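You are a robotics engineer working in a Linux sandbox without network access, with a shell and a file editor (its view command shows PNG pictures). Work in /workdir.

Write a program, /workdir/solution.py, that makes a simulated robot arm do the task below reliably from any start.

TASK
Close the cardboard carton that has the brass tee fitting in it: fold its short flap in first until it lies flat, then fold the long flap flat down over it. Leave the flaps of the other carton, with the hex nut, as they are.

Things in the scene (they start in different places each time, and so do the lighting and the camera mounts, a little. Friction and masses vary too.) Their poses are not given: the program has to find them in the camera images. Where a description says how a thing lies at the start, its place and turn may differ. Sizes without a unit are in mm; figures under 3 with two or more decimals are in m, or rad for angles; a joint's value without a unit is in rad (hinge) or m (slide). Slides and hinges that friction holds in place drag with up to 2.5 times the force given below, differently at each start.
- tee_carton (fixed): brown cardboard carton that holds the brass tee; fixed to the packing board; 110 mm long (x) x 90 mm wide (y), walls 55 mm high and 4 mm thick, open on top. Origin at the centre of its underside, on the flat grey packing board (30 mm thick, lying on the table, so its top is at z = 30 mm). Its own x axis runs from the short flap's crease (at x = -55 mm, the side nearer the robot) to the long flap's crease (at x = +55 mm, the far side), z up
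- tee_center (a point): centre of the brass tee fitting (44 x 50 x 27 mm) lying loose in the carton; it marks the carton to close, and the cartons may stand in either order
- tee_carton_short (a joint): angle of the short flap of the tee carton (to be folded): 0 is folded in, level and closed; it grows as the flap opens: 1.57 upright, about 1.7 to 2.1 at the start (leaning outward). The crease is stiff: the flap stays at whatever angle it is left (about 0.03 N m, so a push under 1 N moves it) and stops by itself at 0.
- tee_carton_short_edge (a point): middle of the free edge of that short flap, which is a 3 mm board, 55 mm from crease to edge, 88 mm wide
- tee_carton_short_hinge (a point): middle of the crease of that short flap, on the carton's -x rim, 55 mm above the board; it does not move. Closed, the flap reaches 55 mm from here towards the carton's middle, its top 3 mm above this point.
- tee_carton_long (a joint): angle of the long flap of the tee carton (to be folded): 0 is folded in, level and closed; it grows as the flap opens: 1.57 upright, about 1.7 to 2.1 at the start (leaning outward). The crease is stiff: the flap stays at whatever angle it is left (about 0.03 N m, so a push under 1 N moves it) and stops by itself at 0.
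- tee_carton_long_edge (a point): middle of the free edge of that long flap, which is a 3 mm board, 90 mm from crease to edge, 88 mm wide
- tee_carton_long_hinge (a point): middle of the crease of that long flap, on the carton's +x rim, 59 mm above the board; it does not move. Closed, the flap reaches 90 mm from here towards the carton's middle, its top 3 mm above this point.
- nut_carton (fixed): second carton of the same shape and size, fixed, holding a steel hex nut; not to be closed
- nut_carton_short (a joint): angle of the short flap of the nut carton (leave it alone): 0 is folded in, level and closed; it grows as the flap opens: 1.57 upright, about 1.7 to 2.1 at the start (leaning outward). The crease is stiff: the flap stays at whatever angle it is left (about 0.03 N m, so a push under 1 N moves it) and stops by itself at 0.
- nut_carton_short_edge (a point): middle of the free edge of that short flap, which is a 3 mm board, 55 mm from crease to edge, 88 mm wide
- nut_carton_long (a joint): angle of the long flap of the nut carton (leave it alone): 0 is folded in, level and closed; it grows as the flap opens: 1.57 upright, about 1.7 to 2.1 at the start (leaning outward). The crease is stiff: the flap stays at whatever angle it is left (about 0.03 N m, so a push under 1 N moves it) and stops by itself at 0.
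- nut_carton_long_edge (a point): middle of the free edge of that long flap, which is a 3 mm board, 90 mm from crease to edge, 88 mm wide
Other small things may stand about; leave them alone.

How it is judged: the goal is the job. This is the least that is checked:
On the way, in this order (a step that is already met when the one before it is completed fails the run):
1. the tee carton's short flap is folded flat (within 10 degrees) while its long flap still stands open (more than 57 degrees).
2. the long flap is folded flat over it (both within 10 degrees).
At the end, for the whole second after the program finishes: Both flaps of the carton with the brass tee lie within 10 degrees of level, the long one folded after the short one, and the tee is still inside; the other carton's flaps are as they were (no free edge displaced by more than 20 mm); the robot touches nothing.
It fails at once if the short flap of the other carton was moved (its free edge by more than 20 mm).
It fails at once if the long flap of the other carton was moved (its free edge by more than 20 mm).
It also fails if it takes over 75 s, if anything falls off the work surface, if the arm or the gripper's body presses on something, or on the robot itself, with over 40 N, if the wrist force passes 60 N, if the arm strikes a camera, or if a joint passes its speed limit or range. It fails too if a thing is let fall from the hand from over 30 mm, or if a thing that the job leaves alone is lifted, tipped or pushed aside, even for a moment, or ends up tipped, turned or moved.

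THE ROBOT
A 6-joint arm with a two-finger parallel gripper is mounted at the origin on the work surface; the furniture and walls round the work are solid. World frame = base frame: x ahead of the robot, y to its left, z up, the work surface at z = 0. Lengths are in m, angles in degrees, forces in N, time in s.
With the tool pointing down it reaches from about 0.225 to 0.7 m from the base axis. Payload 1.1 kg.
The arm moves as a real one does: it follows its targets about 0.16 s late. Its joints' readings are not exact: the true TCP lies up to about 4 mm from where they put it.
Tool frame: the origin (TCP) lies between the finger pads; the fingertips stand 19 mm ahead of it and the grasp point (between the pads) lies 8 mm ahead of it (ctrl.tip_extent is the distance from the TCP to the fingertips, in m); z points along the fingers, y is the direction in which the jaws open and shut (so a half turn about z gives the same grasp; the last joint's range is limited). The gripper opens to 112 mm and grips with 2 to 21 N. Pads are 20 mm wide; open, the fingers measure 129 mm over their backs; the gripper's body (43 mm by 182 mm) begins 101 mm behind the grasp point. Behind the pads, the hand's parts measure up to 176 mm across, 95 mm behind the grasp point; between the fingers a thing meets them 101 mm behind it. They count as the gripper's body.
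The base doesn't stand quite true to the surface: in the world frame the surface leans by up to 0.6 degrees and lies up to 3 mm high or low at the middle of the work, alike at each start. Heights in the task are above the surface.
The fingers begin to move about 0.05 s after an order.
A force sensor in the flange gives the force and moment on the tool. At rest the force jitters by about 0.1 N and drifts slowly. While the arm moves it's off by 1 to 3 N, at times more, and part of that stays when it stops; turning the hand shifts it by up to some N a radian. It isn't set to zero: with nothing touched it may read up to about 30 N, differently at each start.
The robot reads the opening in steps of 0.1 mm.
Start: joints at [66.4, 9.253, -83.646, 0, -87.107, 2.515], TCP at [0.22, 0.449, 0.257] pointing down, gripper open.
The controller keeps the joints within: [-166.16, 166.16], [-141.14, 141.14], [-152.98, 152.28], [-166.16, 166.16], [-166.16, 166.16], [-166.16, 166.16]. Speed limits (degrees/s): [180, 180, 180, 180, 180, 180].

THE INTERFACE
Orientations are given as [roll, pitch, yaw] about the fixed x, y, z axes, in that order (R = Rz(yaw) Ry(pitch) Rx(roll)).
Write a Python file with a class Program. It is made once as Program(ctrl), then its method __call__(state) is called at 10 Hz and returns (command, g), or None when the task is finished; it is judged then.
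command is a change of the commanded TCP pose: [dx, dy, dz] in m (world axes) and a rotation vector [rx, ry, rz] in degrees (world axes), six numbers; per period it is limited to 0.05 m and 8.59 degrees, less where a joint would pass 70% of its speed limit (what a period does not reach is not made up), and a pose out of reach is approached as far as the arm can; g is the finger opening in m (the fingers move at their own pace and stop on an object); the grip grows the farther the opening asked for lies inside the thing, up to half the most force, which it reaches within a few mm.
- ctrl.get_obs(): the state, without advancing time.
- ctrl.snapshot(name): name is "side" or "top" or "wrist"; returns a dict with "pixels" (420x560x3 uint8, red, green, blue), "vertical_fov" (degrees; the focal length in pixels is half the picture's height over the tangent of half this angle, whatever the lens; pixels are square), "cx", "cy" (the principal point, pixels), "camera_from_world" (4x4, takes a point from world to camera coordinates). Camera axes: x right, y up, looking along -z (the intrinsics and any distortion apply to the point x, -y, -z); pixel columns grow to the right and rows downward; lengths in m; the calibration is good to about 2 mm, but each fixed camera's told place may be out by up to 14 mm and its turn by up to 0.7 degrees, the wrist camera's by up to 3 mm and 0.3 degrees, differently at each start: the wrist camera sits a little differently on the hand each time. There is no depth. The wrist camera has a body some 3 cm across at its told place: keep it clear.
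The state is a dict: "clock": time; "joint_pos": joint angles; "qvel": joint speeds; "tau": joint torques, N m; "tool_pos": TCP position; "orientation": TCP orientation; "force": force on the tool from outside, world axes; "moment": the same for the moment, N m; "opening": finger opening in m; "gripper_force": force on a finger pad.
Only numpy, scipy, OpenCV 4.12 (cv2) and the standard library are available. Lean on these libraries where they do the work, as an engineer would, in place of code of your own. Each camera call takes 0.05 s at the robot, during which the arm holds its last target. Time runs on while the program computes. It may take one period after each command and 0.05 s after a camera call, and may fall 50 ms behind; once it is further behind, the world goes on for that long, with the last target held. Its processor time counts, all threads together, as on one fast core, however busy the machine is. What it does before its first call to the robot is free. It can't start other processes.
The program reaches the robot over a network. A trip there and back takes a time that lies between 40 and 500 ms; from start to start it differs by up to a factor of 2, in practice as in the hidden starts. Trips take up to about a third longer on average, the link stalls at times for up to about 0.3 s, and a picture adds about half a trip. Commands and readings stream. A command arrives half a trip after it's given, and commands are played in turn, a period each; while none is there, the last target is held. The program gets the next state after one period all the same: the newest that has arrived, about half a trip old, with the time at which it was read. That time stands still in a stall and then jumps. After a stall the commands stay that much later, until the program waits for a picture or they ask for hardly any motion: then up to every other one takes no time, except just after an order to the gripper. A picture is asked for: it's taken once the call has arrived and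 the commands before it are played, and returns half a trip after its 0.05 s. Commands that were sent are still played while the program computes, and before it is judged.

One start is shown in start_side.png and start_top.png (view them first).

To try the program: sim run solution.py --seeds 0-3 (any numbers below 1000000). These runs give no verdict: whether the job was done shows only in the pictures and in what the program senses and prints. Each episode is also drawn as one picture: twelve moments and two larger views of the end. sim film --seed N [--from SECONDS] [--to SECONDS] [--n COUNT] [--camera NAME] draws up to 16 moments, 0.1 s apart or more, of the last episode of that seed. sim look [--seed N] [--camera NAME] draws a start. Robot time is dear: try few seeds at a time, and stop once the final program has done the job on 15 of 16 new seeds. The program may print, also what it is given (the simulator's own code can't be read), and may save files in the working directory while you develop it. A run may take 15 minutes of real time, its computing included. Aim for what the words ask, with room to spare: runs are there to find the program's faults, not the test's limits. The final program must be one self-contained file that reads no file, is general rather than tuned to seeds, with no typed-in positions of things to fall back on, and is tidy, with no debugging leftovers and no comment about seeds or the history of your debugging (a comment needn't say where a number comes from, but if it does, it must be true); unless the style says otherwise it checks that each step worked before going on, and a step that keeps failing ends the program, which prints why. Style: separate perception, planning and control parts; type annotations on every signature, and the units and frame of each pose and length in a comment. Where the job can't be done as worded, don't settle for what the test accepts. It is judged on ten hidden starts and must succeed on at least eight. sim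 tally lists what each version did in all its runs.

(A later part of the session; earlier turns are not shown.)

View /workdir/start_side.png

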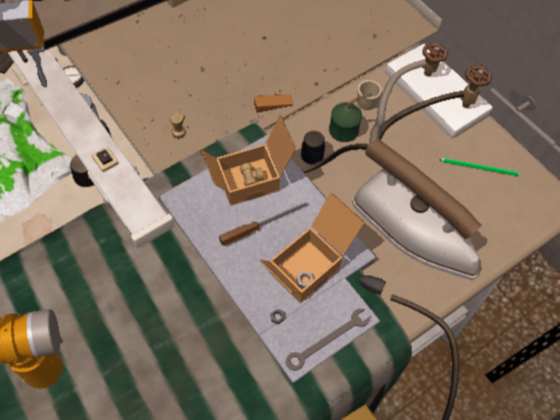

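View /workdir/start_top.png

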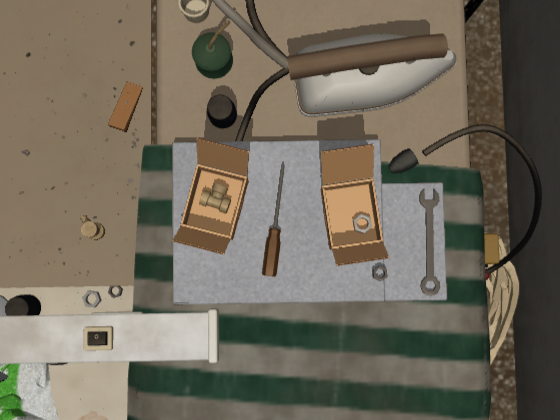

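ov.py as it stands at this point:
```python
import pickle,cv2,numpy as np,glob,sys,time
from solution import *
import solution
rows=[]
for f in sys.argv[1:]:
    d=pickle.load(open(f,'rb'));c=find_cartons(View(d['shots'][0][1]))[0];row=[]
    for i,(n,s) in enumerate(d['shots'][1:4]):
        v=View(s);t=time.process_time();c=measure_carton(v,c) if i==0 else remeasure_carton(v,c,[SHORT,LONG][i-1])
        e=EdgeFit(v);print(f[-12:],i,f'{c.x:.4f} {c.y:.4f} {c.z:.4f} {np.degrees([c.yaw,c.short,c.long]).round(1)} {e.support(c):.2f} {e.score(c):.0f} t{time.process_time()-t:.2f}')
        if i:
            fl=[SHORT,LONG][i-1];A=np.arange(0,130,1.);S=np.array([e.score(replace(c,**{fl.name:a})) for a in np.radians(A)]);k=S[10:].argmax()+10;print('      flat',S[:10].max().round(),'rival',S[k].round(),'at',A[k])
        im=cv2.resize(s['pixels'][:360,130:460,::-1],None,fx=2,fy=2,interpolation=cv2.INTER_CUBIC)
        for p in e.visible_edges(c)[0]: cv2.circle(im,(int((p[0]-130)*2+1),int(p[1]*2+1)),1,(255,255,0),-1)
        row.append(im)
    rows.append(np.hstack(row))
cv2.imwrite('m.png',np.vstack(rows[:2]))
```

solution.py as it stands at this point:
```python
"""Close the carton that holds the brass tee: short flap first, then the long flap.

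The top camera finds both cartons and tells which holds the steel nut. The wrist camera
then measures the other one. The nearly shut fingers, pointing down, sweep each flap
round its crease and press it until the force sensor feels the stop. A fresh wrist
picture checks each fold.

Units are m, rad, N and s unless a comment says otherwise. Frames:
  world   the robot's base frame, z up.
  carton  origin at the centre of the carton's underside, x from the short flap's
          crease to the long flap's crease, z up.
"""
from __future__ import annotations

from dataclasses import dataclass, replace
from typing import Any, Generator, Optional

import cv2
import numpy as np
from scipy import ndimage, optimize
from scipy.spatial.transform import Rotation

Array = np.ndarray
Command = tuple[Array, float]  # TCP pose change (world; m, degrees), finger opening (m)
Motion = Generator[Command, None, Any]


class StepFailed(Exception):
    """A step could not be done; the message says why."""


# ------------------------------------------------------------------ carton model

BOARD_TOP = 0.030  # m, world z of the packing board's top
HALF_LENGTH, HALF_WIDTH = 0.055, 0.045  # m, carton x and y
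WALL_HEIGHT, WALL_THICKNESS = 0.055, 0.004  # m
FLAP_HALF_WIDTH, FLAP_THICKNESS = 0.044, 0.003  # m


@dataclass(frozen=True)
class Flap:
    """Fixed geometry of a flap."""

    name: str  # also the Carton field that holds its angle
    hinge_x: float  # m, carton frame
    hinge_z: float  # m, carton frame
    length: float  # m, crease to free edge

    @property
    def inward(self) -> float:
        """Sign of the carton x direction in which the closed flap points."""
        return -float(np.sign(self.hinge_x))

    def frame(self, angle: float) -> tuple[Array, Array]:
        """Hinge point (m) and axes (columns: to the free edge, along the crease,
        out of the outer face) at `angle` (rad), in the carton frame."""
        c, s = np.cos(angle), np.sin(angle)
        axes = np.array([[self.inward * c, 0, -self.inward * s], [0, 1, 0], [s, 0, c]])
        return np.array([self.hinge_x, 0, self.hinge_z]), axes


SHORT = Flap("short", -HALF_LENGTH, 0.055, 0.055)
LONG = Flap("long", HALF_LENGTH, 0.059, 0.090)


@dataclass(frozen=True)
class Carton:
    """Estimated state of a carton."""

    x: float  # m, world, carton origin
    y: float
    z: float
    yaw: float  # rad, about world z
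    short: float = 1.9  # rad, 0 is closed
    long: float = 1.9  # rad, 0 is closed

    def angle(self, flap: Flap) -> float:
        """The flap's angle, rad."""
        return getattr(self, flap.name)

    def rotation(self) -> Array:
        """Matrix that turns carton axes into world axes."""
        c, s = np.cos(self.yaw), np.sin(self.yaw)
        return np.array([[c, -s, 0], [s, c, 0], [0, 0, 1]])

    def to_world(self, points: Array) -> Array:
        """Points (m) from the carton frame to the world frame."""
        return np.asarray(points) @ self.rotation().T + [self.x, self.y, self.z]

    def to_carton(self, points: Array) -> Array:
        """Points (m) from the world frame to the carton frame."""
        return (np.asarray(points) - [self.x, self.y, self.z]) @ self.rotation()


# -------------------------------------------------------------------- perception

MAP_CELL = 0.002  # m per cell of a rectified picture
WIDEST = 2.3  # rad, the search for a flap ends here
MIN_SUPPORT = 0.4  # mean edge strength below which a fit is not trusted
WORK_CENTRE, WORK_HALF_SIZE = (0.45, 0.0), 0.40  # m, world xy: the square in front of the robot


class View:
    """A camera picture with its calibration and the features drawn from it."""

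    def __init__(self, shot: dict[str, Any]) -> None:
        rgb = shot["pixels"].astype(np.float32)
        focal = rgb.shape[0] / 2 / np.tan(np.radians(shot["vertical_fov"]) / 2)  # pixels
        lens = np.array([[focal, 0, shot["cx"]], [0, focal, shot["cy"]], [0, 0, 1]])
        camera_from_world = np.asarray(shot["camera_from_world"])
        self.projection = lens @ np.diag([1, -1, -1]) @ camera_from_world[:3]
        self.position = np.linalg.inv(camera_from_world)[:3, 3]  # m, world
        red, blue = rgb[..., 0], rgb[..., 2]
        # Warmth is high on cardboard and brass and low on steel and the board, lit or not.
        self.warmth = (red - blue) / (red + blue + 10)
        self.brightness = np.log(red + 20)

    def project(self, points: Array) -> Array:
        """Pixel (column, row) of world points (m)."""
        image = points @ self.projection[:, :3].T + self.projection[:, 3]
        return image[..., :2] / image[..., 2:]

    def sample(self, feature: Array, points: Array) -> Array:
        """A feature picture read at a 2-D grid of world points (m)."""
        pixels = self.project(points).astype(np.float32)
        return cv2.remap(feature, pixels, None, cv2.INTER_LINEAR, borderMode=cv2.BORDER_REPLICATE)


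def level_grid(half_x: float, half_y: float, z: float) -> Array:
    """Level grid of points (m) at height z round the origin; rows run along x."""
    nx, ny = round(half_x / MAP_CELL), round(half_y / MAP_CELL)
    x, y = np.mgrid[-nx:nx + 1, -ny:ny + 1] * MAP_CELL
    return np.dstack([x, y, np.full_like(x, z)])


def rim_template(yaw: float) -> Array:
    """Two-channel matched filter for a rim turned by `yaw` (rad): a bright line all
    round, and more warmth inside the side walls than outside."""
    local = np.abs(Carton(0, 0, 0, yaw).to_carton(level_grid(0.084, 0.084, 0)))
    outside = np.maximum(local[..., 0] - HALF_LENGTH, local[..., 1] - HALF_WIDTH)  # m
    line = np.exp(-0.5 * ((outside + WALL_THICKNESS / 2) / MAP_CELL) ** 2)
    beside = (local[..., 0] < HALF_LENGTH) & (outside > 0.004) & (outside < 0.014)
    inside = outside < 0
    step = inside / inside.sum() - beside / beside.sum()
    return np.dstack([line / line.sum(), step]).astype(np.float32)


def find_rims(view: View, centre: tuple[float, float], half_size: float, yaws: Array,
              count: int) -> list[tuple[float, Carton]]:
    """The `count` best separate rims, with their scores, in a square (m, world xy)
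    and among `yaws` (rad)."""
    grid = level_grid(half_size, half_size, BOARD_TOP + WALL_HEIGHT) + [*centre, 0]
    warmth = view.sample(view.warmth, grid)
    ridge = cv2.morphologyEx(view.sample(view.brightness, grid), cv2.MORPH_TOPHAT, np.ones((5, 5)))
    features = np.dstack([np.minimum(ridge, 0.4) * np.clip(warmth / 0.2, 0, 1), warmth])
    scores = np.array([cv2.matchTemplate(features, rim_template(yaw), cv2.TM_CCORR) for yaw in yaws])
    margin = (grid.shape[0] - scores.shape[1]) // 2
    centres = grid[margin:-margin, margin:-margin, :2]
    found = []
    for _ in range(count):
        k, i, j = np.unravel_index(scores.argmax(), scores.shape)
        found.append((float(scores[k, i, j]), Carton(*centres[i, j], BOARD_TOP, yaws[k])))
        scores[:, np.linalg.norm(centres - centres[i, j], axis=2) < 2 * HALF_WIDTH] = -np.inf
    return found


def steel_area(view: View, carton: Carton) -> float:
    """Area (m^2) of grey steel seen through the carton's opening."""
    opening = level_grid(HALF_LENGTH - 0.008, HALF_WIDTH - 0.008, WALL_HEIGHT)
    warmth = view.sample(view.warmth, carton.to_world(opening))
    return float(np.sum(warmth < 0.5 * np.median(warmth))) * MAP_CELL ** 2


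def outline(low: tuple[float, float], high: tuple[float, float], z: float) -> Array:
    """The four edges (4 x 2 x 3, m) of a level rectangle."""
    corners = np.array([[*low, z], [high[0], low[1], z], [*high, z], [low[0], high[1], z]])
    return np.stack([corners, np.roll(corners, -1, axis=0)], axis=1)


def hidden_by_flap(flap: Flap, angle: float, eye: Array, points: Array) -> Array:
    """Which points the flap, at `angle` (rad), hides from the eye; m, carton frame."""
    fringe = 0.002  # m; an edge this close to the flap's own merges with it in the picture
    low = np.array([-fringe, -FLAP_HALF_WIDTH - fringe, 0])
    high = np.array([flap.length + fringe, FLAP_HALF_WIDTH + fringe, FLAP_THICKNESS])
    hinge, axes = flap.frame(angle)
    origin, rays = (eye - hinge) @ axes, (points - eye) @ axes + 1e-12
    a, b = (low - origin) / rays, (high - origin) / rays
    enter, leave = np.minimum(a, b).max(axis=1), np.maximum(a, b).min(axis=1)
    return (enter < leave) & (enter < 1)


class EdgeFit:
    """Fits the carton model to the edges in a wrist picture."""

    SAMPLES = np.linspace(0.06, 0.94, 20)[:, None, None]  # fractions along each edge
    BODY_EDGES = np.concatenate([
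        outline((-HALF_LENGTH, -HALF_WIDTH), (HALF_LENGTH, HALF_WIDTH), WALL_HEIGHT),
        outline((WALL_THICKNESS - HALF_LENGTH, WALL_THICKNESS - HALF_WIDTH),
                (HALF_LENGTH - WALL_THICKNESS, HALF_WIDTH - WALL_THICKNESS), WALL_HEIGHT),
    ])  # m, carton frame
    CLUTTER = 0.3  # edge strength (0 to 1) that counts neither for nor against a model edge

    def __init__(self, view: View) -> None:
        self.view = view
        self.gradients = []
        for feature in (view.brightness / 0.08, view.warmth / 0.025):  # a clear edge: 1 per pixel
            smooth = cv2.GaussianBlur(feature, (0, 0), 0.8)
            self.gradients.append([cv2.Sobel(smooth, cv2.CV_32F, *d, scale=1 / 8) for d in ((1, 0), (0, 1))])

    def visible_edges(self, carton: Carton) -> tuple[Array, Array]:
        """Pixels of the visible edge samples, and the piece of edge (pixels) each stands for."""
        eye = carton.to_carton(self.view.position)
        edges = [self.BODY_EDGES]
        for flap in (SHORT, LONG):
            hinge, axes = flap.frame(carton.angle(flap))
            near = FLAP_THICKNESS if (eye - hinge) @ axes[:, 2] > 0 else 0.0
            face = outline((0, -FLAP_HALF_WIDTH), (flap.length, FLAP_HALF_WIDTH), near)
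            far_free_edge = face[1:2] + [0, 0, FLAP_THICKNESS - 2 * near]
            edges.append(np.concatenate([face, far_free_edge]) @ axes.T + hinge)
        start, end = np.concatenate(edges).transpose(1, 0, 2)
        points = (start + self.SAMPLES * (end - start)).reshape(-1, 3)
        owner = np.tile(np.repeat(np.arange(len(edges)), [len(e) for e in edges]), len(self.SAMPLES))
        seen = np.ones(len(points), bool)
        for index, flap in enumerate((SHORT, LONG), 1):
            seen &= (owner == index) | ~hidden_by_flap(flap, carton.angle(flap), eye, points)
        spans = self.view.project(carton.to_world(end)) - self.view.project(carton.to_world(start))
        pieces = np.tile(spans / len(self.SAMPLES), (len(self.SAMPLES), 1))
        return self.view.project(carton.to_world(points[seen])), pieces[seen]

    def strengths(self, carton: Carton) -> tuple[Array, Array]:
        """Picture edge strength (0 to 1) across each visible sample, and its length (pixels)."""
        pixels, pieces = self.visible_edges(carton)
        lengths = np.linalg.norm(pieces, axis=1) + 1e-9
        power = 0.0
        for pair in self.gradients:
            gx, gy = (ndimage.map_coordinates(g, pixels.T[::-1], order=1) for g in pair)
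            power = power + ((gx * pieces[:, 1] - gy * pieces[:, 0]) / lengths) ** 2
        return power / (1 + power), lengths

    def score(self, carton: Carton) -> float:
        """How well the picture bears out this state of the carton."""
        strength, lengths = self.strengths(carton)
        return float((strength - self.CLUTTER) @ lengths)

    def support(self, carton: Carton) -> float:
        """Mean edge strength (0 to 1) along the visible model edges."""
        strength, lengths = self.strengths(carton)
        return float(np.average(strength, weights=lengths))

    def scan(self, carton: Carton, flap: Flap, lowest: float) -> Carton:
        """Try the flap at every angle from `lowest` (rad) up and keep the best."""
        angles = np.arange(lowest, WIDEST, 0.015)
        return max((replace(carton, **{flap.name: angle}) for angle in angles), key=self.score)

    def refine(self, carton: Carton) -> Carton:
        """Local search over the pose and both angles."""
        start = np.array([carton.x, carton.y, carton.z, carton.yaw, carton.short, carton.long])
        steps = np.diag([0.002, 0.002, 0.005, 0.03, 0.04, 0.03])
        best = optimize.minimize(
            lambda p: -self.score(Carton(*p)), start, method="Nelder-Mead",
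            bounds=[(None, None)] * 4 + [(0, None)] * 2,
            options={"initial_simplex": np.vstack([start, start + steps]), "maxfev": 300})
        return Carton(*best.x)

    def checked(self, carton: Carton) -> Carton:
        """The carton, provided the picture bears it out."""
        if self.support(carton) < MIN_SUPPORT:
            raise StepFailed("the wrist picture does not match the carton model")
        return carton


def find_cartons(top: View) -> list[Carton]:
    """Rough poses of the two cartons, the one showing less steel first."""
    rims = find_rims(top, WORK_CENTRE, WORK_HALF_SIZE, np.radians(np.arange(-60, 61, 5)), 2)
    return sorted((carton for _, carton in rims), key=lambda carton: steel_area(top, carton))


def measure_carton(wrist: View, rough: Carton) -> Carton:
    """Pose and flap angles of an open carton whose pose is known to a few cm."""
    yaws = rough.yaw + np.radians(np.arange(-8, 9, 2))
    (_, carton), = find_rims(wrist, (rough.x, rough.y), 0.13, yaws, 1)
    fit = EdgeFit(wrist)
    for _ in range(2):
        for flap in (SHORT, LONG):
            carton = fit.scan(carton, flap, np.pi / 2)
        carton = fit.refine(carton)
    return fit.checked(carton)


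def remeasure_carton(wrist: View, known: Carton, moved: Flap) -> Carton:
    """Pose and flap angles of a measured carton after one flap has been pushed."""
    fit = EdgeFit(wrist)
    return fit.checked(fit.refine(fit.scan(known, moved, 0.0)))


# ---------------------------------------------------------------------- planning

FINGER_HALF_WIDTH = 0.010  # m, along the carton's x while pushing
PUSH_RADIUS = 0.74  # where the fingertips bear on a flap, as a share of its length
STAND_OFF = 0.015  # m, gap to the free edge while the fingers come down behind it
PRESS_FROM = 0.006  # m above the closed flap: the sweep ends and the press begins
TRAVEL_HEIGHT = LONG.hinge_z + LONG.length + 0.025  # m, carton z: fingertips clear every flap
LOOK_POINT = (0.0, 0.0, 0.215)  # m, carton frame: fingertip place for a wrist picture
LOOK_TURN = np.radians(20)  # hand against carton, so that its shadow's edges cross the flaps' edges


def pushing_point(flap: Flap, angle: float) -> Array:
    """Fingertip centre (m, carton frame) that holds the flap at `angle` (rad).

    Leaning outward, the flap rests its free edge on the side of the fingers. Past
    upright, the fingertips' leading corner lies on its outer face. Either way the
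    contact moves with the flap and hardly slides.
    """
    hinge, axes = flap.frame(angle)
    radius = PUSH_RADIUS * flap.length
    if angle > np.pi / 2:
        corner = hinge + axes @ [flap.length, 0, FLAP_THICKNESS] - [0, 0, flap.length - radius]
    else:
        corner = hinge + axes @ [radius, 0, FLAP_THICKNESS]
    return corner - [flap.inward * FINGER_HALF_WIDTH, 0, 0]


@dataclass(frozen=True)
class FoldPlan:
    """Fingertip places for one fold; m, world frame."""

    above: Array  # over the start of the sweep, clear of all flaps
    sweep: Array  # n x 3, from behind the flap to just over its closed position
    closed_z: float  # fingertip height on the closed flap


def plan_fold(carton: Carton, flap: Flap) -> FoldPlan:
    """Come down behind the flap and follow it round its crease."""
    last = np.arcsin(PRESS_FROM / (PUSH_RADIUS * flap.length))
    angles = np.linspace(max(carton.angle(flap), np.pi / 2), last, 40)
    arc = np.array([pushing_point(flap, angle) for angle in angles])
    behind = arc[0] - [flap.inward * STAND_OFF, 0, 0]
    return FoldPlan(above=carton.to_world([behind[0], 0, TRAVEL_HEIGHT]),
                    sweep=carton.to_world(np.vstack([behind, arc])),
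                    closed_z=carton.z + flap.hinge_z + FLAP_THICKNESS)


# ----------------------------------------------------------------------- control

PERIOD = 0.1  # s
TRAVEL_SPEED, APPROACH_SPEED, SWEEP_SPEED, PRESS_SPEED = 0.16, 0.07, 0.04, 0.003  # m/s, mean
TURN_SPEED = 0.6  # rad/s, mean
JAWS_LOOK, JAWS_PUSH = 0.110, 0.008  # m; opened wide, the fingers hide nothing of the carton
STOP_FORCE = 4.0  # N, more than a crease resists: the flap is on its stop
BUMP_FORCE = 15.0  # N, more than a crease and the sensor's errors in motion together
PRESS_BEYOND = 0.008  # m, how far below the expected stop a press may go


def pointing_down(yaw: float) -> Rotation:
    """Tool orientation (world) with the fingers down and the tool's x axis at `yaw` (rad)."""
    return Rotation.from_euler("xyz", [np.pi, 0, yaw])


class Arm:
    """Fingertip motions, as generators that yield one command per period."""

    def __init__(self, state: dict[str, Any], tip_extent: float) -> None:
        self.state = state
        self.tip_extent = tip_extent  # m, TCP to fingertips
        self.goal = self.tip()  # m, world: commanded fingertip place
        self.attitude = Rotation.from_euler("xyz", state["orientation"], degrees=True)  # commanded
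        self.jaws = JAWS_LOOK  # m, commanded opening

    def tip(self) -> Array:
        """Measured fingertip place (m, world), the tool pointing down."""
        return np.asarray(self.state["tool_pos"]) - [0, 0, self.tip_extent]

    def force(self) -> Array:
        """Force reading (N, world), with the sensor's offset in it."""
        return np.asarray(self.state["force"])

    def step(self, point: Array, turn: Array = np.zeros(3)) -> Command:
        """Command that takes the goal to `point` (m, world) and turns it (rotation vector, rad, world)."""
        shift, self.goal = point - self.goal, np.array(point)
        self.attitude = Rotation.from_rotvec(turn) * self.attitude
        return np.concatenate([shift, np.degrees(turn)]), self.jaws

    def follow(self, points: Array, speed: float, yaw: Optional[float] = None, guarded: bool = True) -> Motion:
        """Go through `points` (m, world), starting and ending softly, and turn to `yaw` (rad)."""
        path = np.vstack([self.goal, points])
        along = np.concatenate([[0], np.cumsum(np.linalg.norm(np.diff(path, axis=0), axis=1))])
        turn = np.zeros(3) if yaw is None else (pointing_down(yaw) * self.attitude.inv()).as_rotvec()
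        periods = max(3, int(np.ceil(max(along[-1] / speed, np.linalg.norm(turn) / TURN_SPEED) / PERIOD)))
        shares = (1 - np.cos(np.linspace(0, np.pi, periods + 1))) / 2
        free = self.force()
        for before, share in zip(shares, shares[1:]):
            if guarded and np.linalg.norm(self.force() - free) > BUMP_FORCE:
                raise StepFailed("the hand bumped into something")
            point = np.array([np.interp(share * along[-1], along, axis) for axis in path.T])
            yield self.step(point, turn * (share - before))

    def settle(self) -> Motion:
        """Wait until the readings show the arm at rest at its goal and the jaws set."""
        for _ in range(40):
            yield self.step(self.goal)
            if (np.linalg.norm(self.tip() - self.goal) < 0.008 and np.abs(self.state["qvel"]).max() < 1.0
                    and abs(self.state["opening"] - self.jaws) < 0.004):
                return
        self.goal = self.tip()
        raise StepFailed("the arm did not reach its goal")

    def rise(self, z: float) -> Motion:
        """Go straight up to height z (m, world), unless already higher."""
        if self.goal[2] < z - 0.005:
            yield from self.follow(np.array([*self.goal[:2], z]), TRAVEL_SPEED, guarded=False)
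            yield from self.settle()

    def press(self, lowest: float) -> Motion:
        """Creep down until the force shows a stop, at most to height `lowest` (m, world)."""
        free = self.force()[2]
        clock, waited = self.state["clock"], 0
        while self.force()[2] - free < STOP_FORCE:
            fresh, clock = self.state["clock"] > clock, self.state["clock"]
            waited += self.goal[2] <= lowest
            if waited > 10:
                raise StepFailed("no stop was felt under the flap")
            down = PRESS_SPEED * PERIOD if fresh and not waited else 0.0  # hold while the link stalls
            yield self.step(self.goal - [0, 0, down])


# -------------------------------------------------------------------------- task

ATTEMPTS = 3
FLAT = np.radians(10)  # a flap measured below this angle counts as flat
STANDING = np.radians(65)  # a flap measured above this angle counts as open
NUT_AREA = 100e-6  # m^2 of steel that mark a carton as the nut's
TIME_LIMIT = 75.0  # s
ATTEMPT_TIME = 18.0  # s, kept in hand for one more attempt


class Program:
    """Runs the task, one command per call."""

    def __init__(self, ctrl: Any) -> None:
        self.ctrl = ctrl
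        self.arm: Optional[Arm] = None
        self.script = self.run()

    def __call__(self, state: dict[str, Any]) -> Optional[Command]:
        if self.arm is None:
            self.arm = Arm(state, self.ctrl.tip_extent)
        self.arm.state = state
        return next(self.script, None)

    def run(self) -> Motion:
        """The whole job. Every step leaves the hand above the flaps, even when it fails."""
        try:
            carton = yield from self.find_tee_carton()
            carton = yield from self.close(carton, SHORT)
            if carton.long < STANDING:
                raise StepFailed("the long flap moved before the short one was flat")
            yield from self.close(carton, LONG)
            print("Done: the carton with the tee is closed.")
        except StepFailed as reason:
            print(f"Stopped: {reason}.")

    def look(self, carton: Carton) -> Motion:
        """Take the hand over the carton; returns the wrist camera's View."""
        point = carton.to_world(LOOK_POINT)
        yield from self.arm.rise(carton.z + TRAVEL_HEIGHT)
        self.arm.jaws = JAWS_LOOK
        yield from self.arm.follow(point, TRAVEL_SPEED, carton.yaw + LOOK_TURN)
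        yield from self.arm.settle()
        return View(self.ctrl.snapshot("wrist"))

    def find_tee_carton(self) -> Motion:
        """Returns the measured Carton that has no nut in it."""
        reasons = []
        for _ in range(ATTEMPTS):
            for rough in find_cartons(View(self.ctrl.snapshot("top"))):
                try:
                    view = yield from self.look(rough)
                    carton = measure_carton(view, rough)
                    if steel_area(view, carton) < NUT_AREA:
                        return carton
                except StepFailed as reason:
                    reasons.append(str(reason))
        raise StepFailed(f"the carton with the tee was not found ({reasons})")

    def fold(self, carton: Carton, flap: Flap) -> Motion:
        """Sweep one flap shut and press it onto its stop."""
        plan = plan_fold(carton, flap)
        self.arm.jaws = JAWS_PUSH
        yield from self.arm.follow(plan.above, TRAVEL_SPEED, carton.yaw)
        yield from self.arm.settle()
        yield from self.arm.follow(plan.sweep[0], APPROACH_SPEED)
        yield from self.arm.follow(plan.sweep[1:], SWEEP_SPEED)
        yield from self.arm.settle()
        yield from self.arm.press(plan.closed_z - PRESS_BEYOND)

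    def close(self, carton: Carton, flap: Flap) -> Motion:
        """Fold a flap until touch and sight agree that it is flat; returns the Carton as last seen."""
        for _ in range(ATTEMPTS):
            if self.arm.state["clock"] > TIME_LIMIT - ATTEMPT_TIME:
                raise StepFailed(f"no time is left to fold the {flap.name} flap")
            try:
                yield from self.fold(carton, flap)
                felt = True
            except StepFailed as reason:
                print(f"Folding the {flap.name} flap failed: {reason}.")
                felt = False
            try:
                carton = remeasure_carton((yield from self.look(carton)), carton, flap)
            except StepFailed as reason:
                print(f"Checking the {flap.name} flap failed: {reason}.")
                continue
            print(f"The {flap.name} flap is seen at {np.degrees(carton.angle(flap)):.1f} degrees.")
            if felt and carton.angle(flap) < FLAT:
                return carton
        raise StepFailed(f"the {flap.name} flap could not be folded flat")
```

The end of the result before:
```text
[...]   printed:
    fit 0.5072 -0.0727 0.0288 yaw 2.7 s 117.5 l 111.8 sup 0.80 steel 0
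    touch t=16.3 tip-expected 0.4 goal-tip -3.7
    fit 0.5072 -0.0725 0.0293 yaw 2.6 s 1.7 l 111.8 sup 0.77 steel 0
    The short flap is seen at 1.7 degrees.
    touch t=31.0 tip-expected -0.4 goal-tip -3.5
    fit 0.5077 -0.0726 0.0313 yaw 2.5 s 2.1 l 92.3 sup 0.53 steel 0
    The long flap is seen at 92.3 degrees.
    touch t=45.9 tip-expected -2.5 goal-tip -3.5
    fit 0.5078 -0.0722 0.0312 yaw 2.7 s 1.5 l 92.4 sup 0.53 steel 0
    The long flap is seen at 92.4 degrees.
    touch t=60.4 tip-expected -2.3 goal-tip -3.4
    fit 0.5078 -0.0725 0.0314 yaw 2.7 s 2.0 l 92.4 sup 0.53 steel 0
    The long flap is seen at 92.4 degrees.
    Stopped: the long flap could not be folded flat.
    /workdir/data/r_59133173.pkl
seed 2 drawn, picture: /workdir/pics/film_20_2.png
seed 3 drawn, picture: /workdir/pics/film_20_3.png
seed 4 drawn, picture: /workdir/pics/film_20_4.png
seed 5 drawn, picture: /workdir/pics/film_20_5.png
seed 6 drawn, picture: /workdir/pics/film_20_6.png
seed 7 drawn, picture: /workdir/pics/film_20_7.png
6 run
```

```bash
cd /workdir; python3 ov.py data/r_67775722.pkl data/r_59133173.pkl data/r_73241802.pkl data/r_70806185.pkl data/r_67400337.pkl data/r_60306274.pkl
```

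View /workdir/m.png

```text
67775722.pkl 0 0.5161 -0.1056 0.0285 [  1.2 114.5 114.2] 0.71 741 t0.54
67775722.pkl 1 0.5164 -0.1054 0.0292 [  1.    3.3 114.1] 0.67 537 t0.25
      flat 537.0 rival 489.0 at 67.0
67775722.pkl 2 0.5171 -0.1051 0.0325 [ 1.5  0.1 92.4] 0.57 365 t0.24
      flat 269.0 rival 333.0 at 92.0
59133173.pkl 0 0.5072 -0.0727 0.0288 [  2.7 117.5 111.8] 0.80 901 t0.60
59133173.pkl 1 0.5072 -0.0725 0.0293 [  2.6   1.7 111.8] 0.77 682 t0.27
      flat 681.0 rival 579.0 at 70.0
59133173.pkl 2 0.5077 -0.0726 0.0313 [ 2.5  2.1 92.3] 0.53 316 t0.29
      flat 274.0 rival 274.0 at 93.0
73241802.pkl 0 0.5449 0.0801 0.0284 [-28.6 114.7 106.3] 0.79 850 t0.80
73241802.pkl 1 0.5447 0.0803 0.0286 [-28.6   0.  106.5] 0.77 660 t0.40
      flat 660.0 rival 531.0 at 70.0
73241802.pkl 2 0.5457 0.0807 0.0297 [-28.7   0.5   5. ] 0.70 299 t0.41
      flat 299.0 rival 224.0 at 10.0
70806185.pkl 0 0.5116 0.1106 0.0269 [ -9.8 120.5 101.5] 0.79 873 t0.79
70806185.pkl 1 0.5108 0.1105 0.0262 [-9.800e+00  1.000e-01  1.021e+02] 0.77 654 t0.44
      flat 654.0 rival 560.0 at 70.0
70806185.pkl 2 0.5116 0.1113 0.0275 [-9.9  0.   4.5] 0.69 290 t0.37
      flat 289.0 rival 210.0 at 10.0
67400337.pkl 0 0.4834 -0.1285 0.0269 [-28.5 110.2 113.2] 0.78 874 t0.73
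67400337.pkl 1 0.4837 -0.1287 0.0269 [-28.5   3.2 112.9] 0.76 666 t0.34
      flat 666.0 rival 565.0 at 70.0
67400337.pkl 2 0.4851 -0.1290 0.0289 [-28.6   4.2   0. ] 0.79 307 t0.20
      flat 287.0 rival 210.0 at 10.0
60306274.pkl 0 0.4891 0.0833 0.0306 [ -2.9 103.8 116.9] 0.78 884 t0.76
60306274.pkl 1 0.4891 0.0828 0.0295 [ -2.8   4.3 117. ] 0.76 670 t0.41
      flat 669.0 rival 606.0 at 69.0
60306274.pkl 2 0.4905 0.0835 0.0327 [-2.7  4.2  0.1] 0.81 326 t0.41
      flat 318.0 rival 212.0 at 10.0
```

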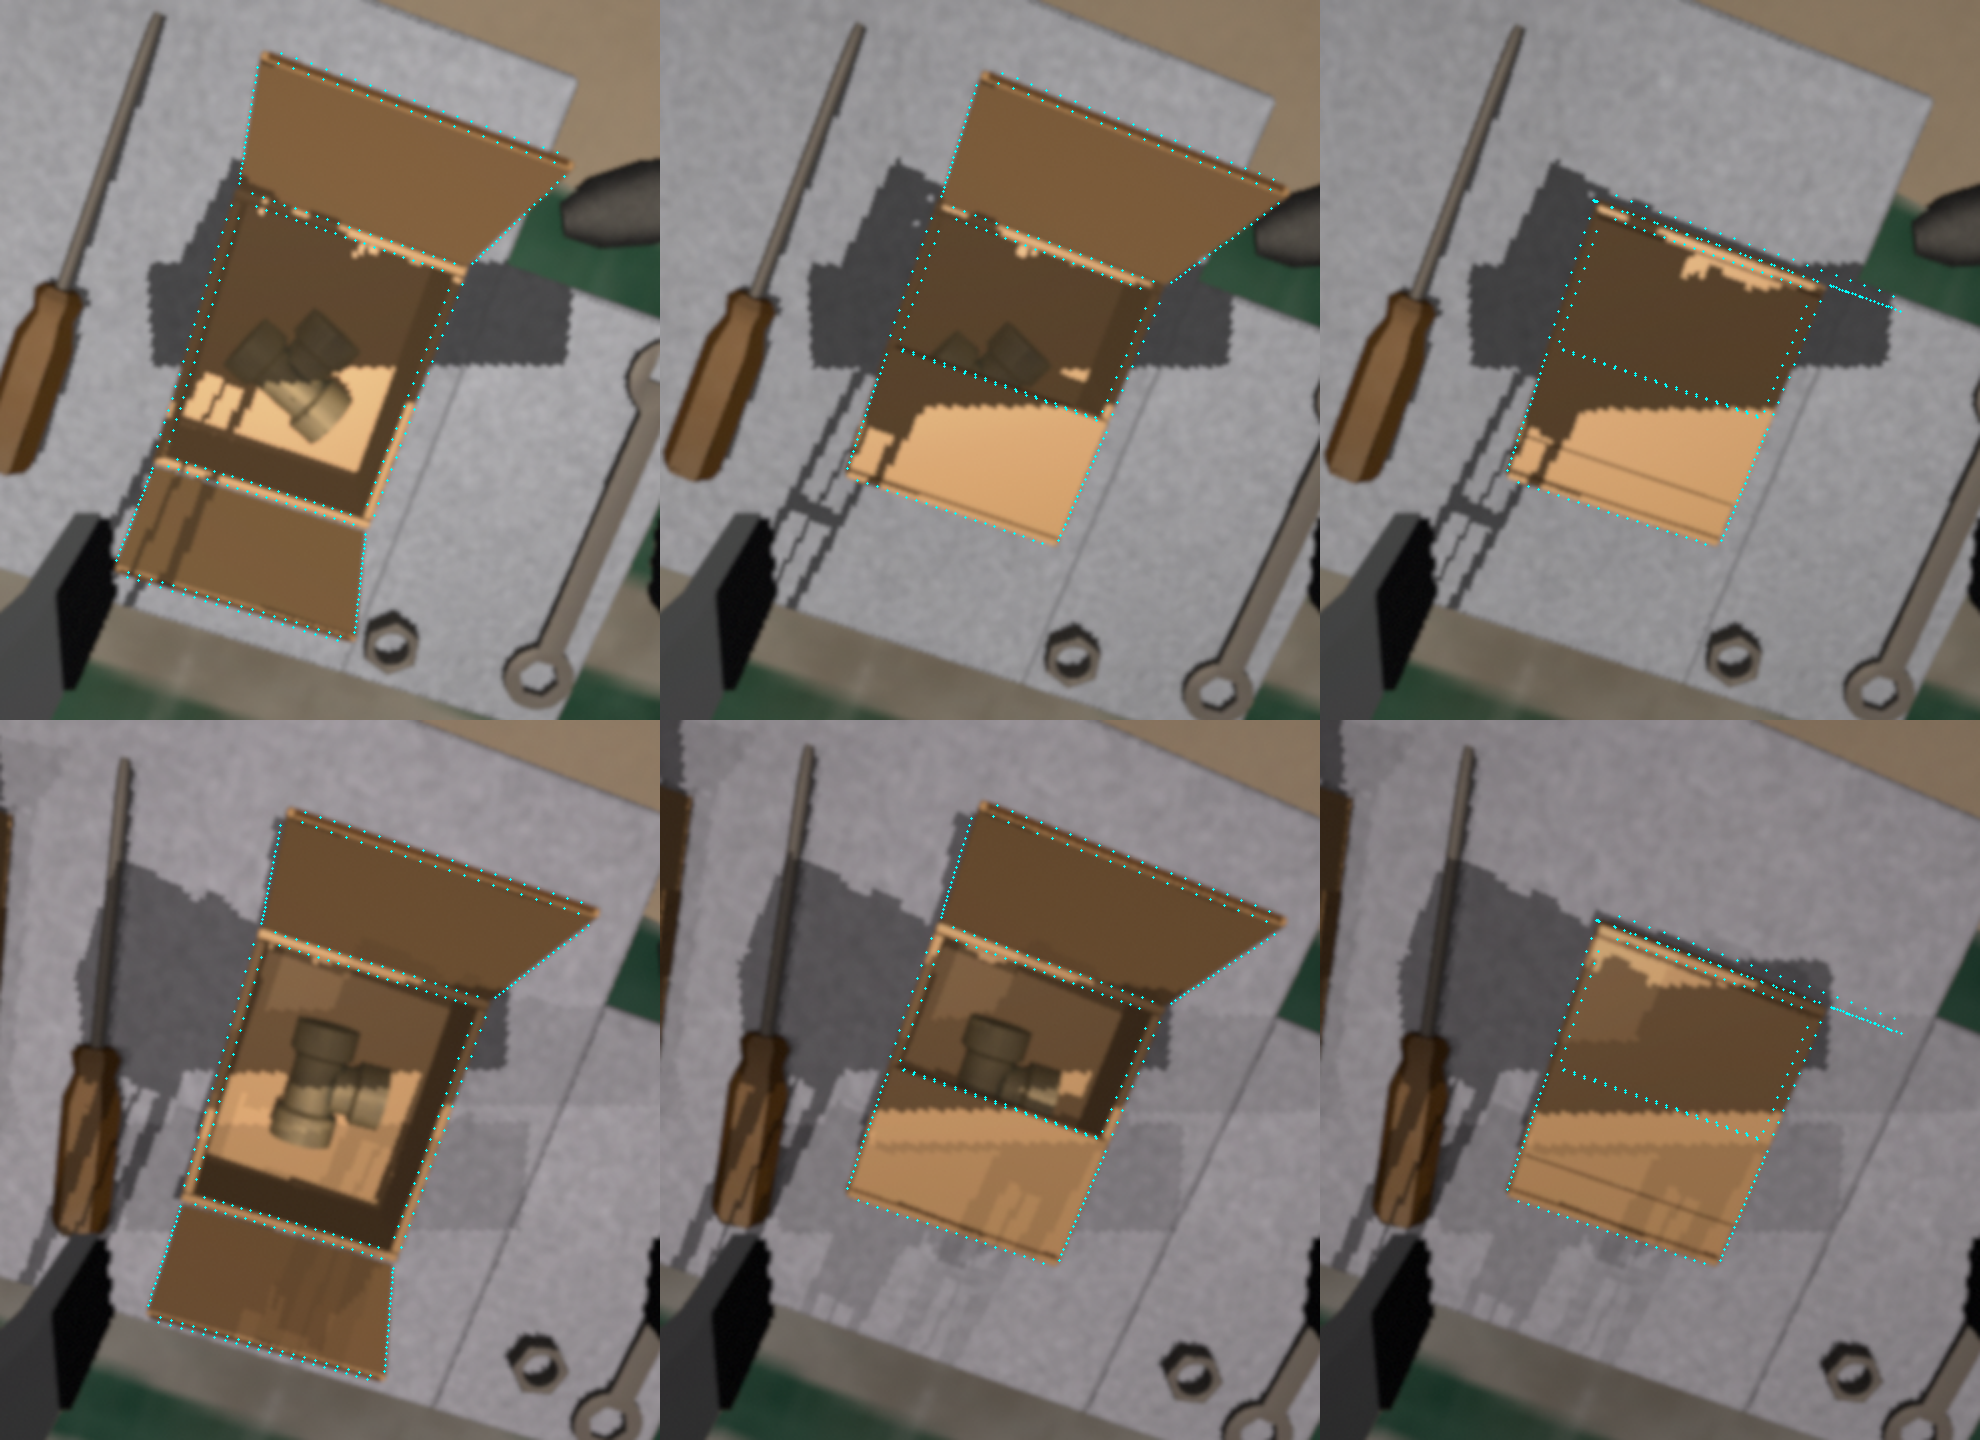

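```bash
cd /workdir; python3 - <<'E'
s=open('solution.py').read()
def rep(a,b):
    global s
    assert s.count(a)==1,a
    s=s.replace(a,b)
rep('''        spans = self.view.project(carton.to_world(end)) - self.view.project(carton.to_world(start))
        pieces = np.tile(spans / len(self.SAMPLES), (len(self.SAMPLES), 1))
        return self.view.project(carton.to_world(points[seen])), pieces[seen]
''','''        pixels, start, end = (self.view.project(carton.to_world(p)) for p in (points[seen], start, end))
        seen = seen.reshape(len(self.SAMPLES), -1)
        edge = np.nonzero(seen)[1]
        crowd = edges_on_top(pixels, edge, start, end, seen)
        return pixels, (end - start)[edge] / (len(self.SAMPLES) * crowd[:, None])
''')
rep('''and the piece of edge (pixels) each stands for."""''','''and the piece of edge (pixels) each stands for.
        Model edges that fall on one another share their piece, so no picture edge counts twice."""''')
rep('SAMPLES = np.linspace(0.06, 0.94, 20)[:, None, None]','SAMPLES = (np.arange(20)[:, None, None] + 0.5) / 20')
rep('''    fringe = 0.002  # m; an edge this close to the flap's own merges with it in the picture
    low = np.array([-fringe, -FLAP_HALF_WIDTH - fringe, 0])
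    high = np.array([flap.length + fringe, FLAP_HALF_WIDTH + fringe, FLAP_THICKNESS])
''','''    low = np.array([0, -FLAP_HALF_WIDTH, 0])
    high = np.array([flap.length, FLAP_HALF_WIDTH, FLAP_THICKNESS])
''')
rep('class EdgeFit:','''def edges_on_top(pixels: Array, own_edge: Array, start: Array, end: Array, seen: Array) -> Array:
    """How many visible edges (start to end, pixels) run through each sample pixel in the
    direction of its own edge. `seen` tells the visible stretches: samples x edges."""
    blur = 3.0  # pixels; closer edges merge in the picture
    lengths = np.linalg.norm(end - start, axis=1) + 1e-9
    directions = (end - start) / lengths[:, None]
    offsets = pixels[:, None] - start
    across = offsets[..., 0] * directions[:, 1] - offsets[..., 1] * directions[:, 0]
    share = np.sum(offsets * directions, axis=2) / lengths
    stretch = np.clip(share * len(seen), 0, len(seen) - 1).astype(int)
    visible = np.take_along_axis(seen, stretch, axis=0) & (share > 0) & (share < 1)
    parallel = (directions[own_edge] @ directions.T) ** 2
    return np.maximum(1, np.sum(visible * parallel * np.exp(-(across / blur) ** 2), axis=1))


class EdgeFit:''')
a=s.index('    def refine');b=s.index('    def checked')
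s=s[:a]+'''    def refine(self, carton: Carton, free: tuple[str, ...]) -> Carton:
        """Local search over the Carton fields named in `free`."""
        def varied(values: Array) -> Carton:
            return replace(carton, **dict(zip(free, values)))

        start = np.array([getattr(carton, name) for name in free])
        simplex = np.vstack([start, start + np.diag([self.STEPS[name] for name in free])])
        best = optimize.minimize(lambda values: -self.score(varied(values)), start, method="Nelder-Mead",
                                 options={"initial_simplex": simplex, "maxfev": 40 * len(free)})
        return varied(best.x)

'''+s[b:]
rep('    CLUTTER =','    STEPS = {"x": 0.002, "y": 0.002, "z": 0.005, "yaw": 0.03, "short": 0.04, "long": 0.03}  # m, rad\n    CLUTTER =')
rep('carton = fit.refine(carton)','carton = fit.refine(carton, tuple(fit.STEPS))')
a=s.index('def remeasure_carton');b=s.index('# ---------------------------------------------------------------------- planning')
s=s[:a]+'''def remeasure_carton(wrist: View, known: Carton, moved: Flap) -> Carton:
    """A measured carton after one flap has been pushed. The carton is fixed; x and y are
    left free only to take up the error of the arm's readings."""
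    fit = EdgeFit(wrist)
    carton = fit.refine(fit.scan(known, moved, 0.0), ("x", "y"))
    carton = fit.scan(carton, moved, 0.0)
    if moved is SHORT:
        carton = fit.scan(carton, LONG, 0.0)
    return fit.checked(carton)


'''+s[b:]
open('solution.py','w').write(s)
E
python3 ov.py data/r_*.pkl
```

```text
59133173.pkl 0 0.5072 -0.0727 0.0290 [  2.6 117.2 111.8] 0.80 827 t1.10
59133173.pkl 1 0.5071 -0.0726 0.0290 [  2.6   0.9 111.7] 0.77 617 t0.59
      flat 616.0 rival 536.0 at 10.0
59133173.pkl 2 0.5077 -0.0725 0.0290 [2.6 0.9 0. ] 0.78 314 t0.46
      flat 314.0 rival 259.0 at 92.0
60306274.pkl 0 0.4892 0.0832 0.0307 [ -2.8 103.8 116.9] 0.78 829 t0.79
60306274.pkl 1 0.4892 0.0829 0.0307 [ -2.8   3.4 116.9] 0.76 616 t0.53
      flat 616.0 rival 543.0 at 10.0
60306274.pkl 2 0.4899 0.0832 0.0307 [-2.8  3.4  0. ] 0.81 330 t0.34
      flat 330.0 rival 245.0 at 10.0
67400337.pkl 0 0.4835 -0.1286 0.0273 [-28.5 110.1 113. ] 0.78 814 t0.88
67400337.pkl 1 0.4836 -0.1286 0.0273 [-28.5   1.7 113.4] 0.73 565 t0.55
      flat 566.0 rival 488.0 at 10.0
67400337.pkl 2 0.4838 -0.1283 0.0273 [-28.5   1.7   3.4] 0.76 298 t0.38
      flat 298.0 rival 236.0 at 10.0
67775722.pkl 0 0.5161 -0.1056 0.0285 [  1.3 114.4 114.2] 0.70 676 t1.03
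67775722.pkl 1 0.5163 -0.1055 0.0285 [  1.3   3.4 114.3] 0.67 491 t0.69
      flat 492.0 rival 442.0 at 10.0
67775722.pkl 2 0.5164 -0.1055 0.0285 [ 1.3  3.4 92.8] 0.58 300 t0.44
      flat 297.0 rival 293.0 at 93.0
69385526.pkl 0 0.5740 -0.1231 0.0286 [ 23.5 108.  102.1] 0.72 687 t1.15
69385526.pkl 1 0.5739 -0.1237 0.0286 [ 23.5   2.6 102.3] 0.71 518 t0.68
      flat 518.0 rival 455.0 at 10.0
69385526.pkl 2 0.5737 -0.1234 0.0286 [23.5  2.6  3.4] 0.75 291 t0.47
      flat 291.0 rival 255.0 at 94.0
70806185.pkl 0 0.5115 0.1105 0.0268 [ -9.8 120.4 101.5] 0.79 805 t0.70
70806185.pkl 1 0.5115 0.1103 0.0268 [ -9.8   2.6 101.4] 0.77 594 t0.50
      flat 594.0 rival 518.0 at 10.0
70806185.pkl 2 0.5118 0.1104 0.0268 [-9.8  2.6  0. ] 0.77 306 t0.32
      flat 306.0 rival 239.0 at 10.0
70843054.pkl 0 0.5845 0.1061 0.0281 [  7.  111.8 104.5] 0.73 688 t0.92
70843054.pkl 1 0.5844 0.1061 0.0281 [  7.    2.6 104.9] 0.68 490 t0.57
      flat 489.0 rival 436.0 at 10.0
70843054.pkl 2 0.5844 0.1065 0.0281 [7.  2.6 4.3] 0.77 304 t0.33
      flat 305.0 rival 256.0 at 10.0
73241802.pkl 0 0.5450 0.0802 0.0287 [-28.5 114.4 106.3] 0.79 782 t0.94
73241802.pkl 1 0.5449 0.0802 0.0287 [-28.5   0.9 106.6] 0.75 584 t0.54
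      flat 583.0 rival 487.0 at 10.0
73241802.pkl 2 0.5451 0.0805 0.0287 [-28.5   0.9   4.3] 0.78 314 t0.30
      flat 313.0 rival 257.0 at 10.0
```

```bash
cd /workdir; cat > mg.py <<'E'
import pickle,numpy as np,glob,sys
from solution import *
A=np.arange(0,130,1.)
def prof(e,c,fl): return np.array([e.score(replace(c,**{fl.name:a})) for a in np.radians(A)])
for cl in map(float,sys.argv[1:]):
  EdgeFit.CLUTTER=cl;print(cl)
  for f in sorted(glob.glob('data/r_*')):
    d=pickle.load(open(f,'rb'));V=[View(s) for n,s in d['shots'][:4]];E=[EdgeFit(v) for v in V]
    c0=measure_carton(V[1],find_cartons(V[0])[0]);c1=remeasure_carton(V[2],c0,SHORT);c2=remeasure_carton(V[3],c1,LONG)
    o=f'{f[-12:-4]} z{c0.z:.4f} {np.degrees([c0.short,c0.long,c1.short,c1.long,c2.long]).round()}'
    for e,c,fl in((E[1],c0,SHORT),(E[2],c1,LONG)):
        S=prof(e,c,fl);o+=f' open+{S[85:].max()-S[:65].max():.0f}'
    for e,c,fl in((E[2],c1,SHORT),(E[3],c2,LONG)):
        S=prof(e,c,fl);o+=f' | flat {S[:10].max()-S[10:30].max():.0f} {S[:10].max()-S[30:].max():.0f}'
    print(o)
E
python3 mg.py 0.3 0.45 0.55
```

```text
0.3
59133173 z0.0290 [117. 112.   1. 112.   0.] open+234 open+346 | flat 80 95 | flat 71 55
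60306274 z0.0307 [104. 117.   3. 117.   0.] open+197 open+339 | flat 73 85 | flat 85 139
67400337 z0.0273 [110. 113.   2. 113.   3.] open+241 open+347 | flat 78 107 | flat 62 84
67775722 z0.0285 [114. 114.   3. 114.  93.] open+222 open+234 | flat 50 59 | flat 74 4
69385526 z0.0286 [108. 102.   3. 102.   3.] open+255 open+252 | flat 63 86 | flat 48 36
70806185 z0.0268 [120. 102.   3. 101.   0.] open+265 open+276 | flat 76 98 | flat 68 117
70843054 z0.0281 [112. 105.   3. 105.   4.] open+167 open+191 | flat 53 66 | flat 49 51
73241802 z0.0287 [114. 106.   1. 107.   4.] open+176 open+304 | flat 97 125 | flat 56 84
0.45
59133173 z0.0288 [117. 112.   3. 112.   0.] open+211 open+248 | flat 84 127 | flat 69 113
60306274 z0.0305 [104. 117.   3. 117.   0.] open+176 open+240 | flat 79 116 | flat 82 140
67400337 z0.0276 [110. 113.   1. 113.   3.] open+219 open+248 | flat 88 145 | flat 63 87
67775722 z0.0283 [115. 114.   3. 114.   0.] open+198 open+130 | flat 54 85 | flat 67 89
69385526 z0.0284 [108. 102.   0. 102.   4.] open+208 open+160 | flat 66 117 | flat 50 84
70806185 z0.0267 [120. 102.   3. 101.   0.] open+230 open+190 | flat 81 125 | flat 67 132
70843054 z0.0279 [112. 105.   3. 105.   4.] open+137 open+100 | flat 56 89 | flat 47 114
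73241802 z0.0283 [115. 106.   1. 107.   4.] open+156 open+210 | flat 98 149 | flat 54 84
0.55
59133173 z0.0287 [117. 112.   3. 112.   0.] open+195 open+184 | flat 86 144 | flat 68 113
60306274 z0.0304 [104. 117.   3. 117.   0.] open+161 open+173 | flat 81 132 | flat 86 141
67400337 z0.0268 [110. 113.   3. 113.   4.] open+183 open+181 | flat 82 160 | flat 61 86
67775722 z0.0283 [115. 114.   3. 114.   0.] open+177 open+63 | flat 56 103 | flat 67 105
69385526 z0.0282 [108. 102.   0. 102.   4.] open+171 open+97 | flat 69 135 | flat 48 124
70806185 z0.0267 [120. 102.   3. 101.   0.] open+196 open+131 | flat 83 143 | flat 66 132
70843054 z0.0278 [112. 105.   3. 105.   4.] open+118 open+40 | flat 58 107 | flat 47 150
73241802 z0.0281 [115. 106.   1. 107.   4.] open+143 open+147 | flat 101 167 | flat 54 84
```

```bash
cd /workdir; python3 - <<'E'
s=open('solution.py').read()
def rep(a,b,n=1):
    global s
    assert s.count(a)==n,a
    s=s.replace(a,b)
rep('CLUTTER = 0.3 ','CLUTTER = 0.45 ')
rep('MIN_SUPPORT = 0.4 ','MIN_SUPPORT = 0.5 ')
rep("LOOK_TURN = np.radians(20)  # hand against carton, so that its shadow's edges cross the flaps' edges",
"# Turn of the hand against the carton, one per attempt, so that its shadow crosses the flaps' edges.\nLOOK_TURNS = np.radians([20, -20, 10])")
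rep('''    def look(self, carton: Carton) -> Motion:
        """Take the hand over the carton; returns''','''    def look(self, carton: Carton, turn: float) -> Motion:
        """Take the hand over the carton, turned against it by `turn` (rad); returns''')
rep('carton.yaw + LOOK_TURN)','carton.yaw + turn)')
rep('for _ in range(ATTEMPTS):','for turn in LOOK_TURNS:',2)
rep('ATTEMPTS = 3\n','')
rep('self.look(rough)','self.look(rough, turn)');rep('self.look(carton))','self.look(carton, turn))')
rep('''        reasons = []
''','')
rep('''                        return carton
                except StepFailed as reason:
                    reasons.append(str(reason))
        raise StepFailed(f"the carton with the tee was not found ({reasons})")''','''                        return carton
                    print("This carton holds the nut.")
                except StepFailed as reason:
                    print(f"Measuring a carton failed: {reason}.")
        raise StepFailed("the carton with the tee was not found")''')
rep('''        self.arm.jaws = JAWS_PUSH
''','''        yield from self.arm.rise(plan.above[2])
        self.arm.jaws = JAWS_PUSH
''')
rep('"""The whole job. Every step leaves the hand above the flaps, even when it fails."""','"""The whole job. It ends with a look, so the hand is left well above the flaps."""')
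open('solution.py','w').write(s)
E
cat > inj.py <<'E'

_fc=find_cartons
def find_cartons(t): return _fc(t)[::-1]
_pf=plan_fold; _n=[0]
def plan_fold(c,f):
    p=_pf(c,f); _n[0]+=1
    if _n[0]==1: return replace(p,sweep=p.sweep[:28],closed_z=p.sweep[27][2]+0.003)
    return p
_run=Program.run
def run2(s):
    yield from _run(s)
    yield from s.arm.follow(np.array([.3,.35,.26]),.2); yield from s.arm.settle(); s.ctrl.snapshot('top')
Program.run=run2
E
cat solution.py devtail.py inj.py > dev.py; sim run dev.py --seeds 8-9
```

```text
seed 8: ran (55.95 s, 3.02 s of it while the program computed)
  peaks (forces smoothed over 0.04 s; joint_speed as a share of its limit): {'wrist_N': 9.41, 'joint_speed': 0.29}
  printed:
    fit 0.5165 -0.0944 0.0283 yaw 9.1 s 114.2 l 119.0 sup 0.77 steel 392
    This carton holds the nut.
    fit 0.5448 0.1000 0.0280 yaw 6.5 s 112.8 l 111.4 sup 0.80 steel 0
    Folding the short flap failed: no stop was felt under the flap.
    fit 0.5448 0.1000 0.0280 yaw 6.5 s 36.1 l 111.7 sup 0.73 steel 0
    The short flap is seen at 36.1 degrees.
    touch t=32.7 tip-expected 1.0 goal-tip -3.4
    fit 0.5448 0.1009 0.0280 yaw 6.5 s 1.7 l 111.7 sup 0.76 steel 0
    The short flap is seen at 1.7 degrees.
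    touch t=46.6 tip-expected 0.7 goal-tip -3.4
    fit 0.5449 0.1006 0.0280 yaw 6.5 s 1.7 l 4.3 sup 0.78 steel 0
    The long flap is seen at 4.3 degrees.
    Done: the carton with the tee is closed.
    /workdir/data/r_71220921.pkl
seed 9: ran (52.18 s, 2.44 s of it while the program computed)
  peaks (forces smoothed over 0.04 s; joint_speed as a share of its limit): {'wrist_N': 9.19, 'joint_speed': 0.27}
  printed:
    fit 0.5308 0.1111 0.0279 yaw 7.7 s 117.0 l 104.0 sup 0.71 steel 400
    This carton holds the nut.
    fit 0.5824 -0.0874 0.0266 yaw 16.3 s 116.3 l 104.4 sup 0.70 steel 0
    Folding the short flap failed: no stop was felt under the flap.
    fit 0.5825 -0.0873 0.0266 yaw 16.3 s 35.2 l 104.0 sup 0.64 steel 0
    The short flap is seen at 35.2 degrees.
    touch t=29.3 tip-expected 1.8 goal-tip -3.6
    fit 0.5819 -0.0872 0.0266 yaw 16.3 s 5.2 l 104.0 sup 0.72 steel 0
    The short flap is seen at 5.2 degrees.
    touch t=42.8 tip-expected 1.5 goal-tip -3.3
    fit 0.5821 -0.0868 0.0266 yaw 16.3 s 5.2 l 4.3 sup 0.74 steel 0
    The long flap is seen at 4.3 degrees.
    Done: the carton with the tee is closed.
    /workdir/data/r_70029159.pkl
seed 8 drawn, picture: /workdir/pics/film_22_8.png
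seed 9 drawn, picture: /workdir/pics/film_22_9.png
2 run
```

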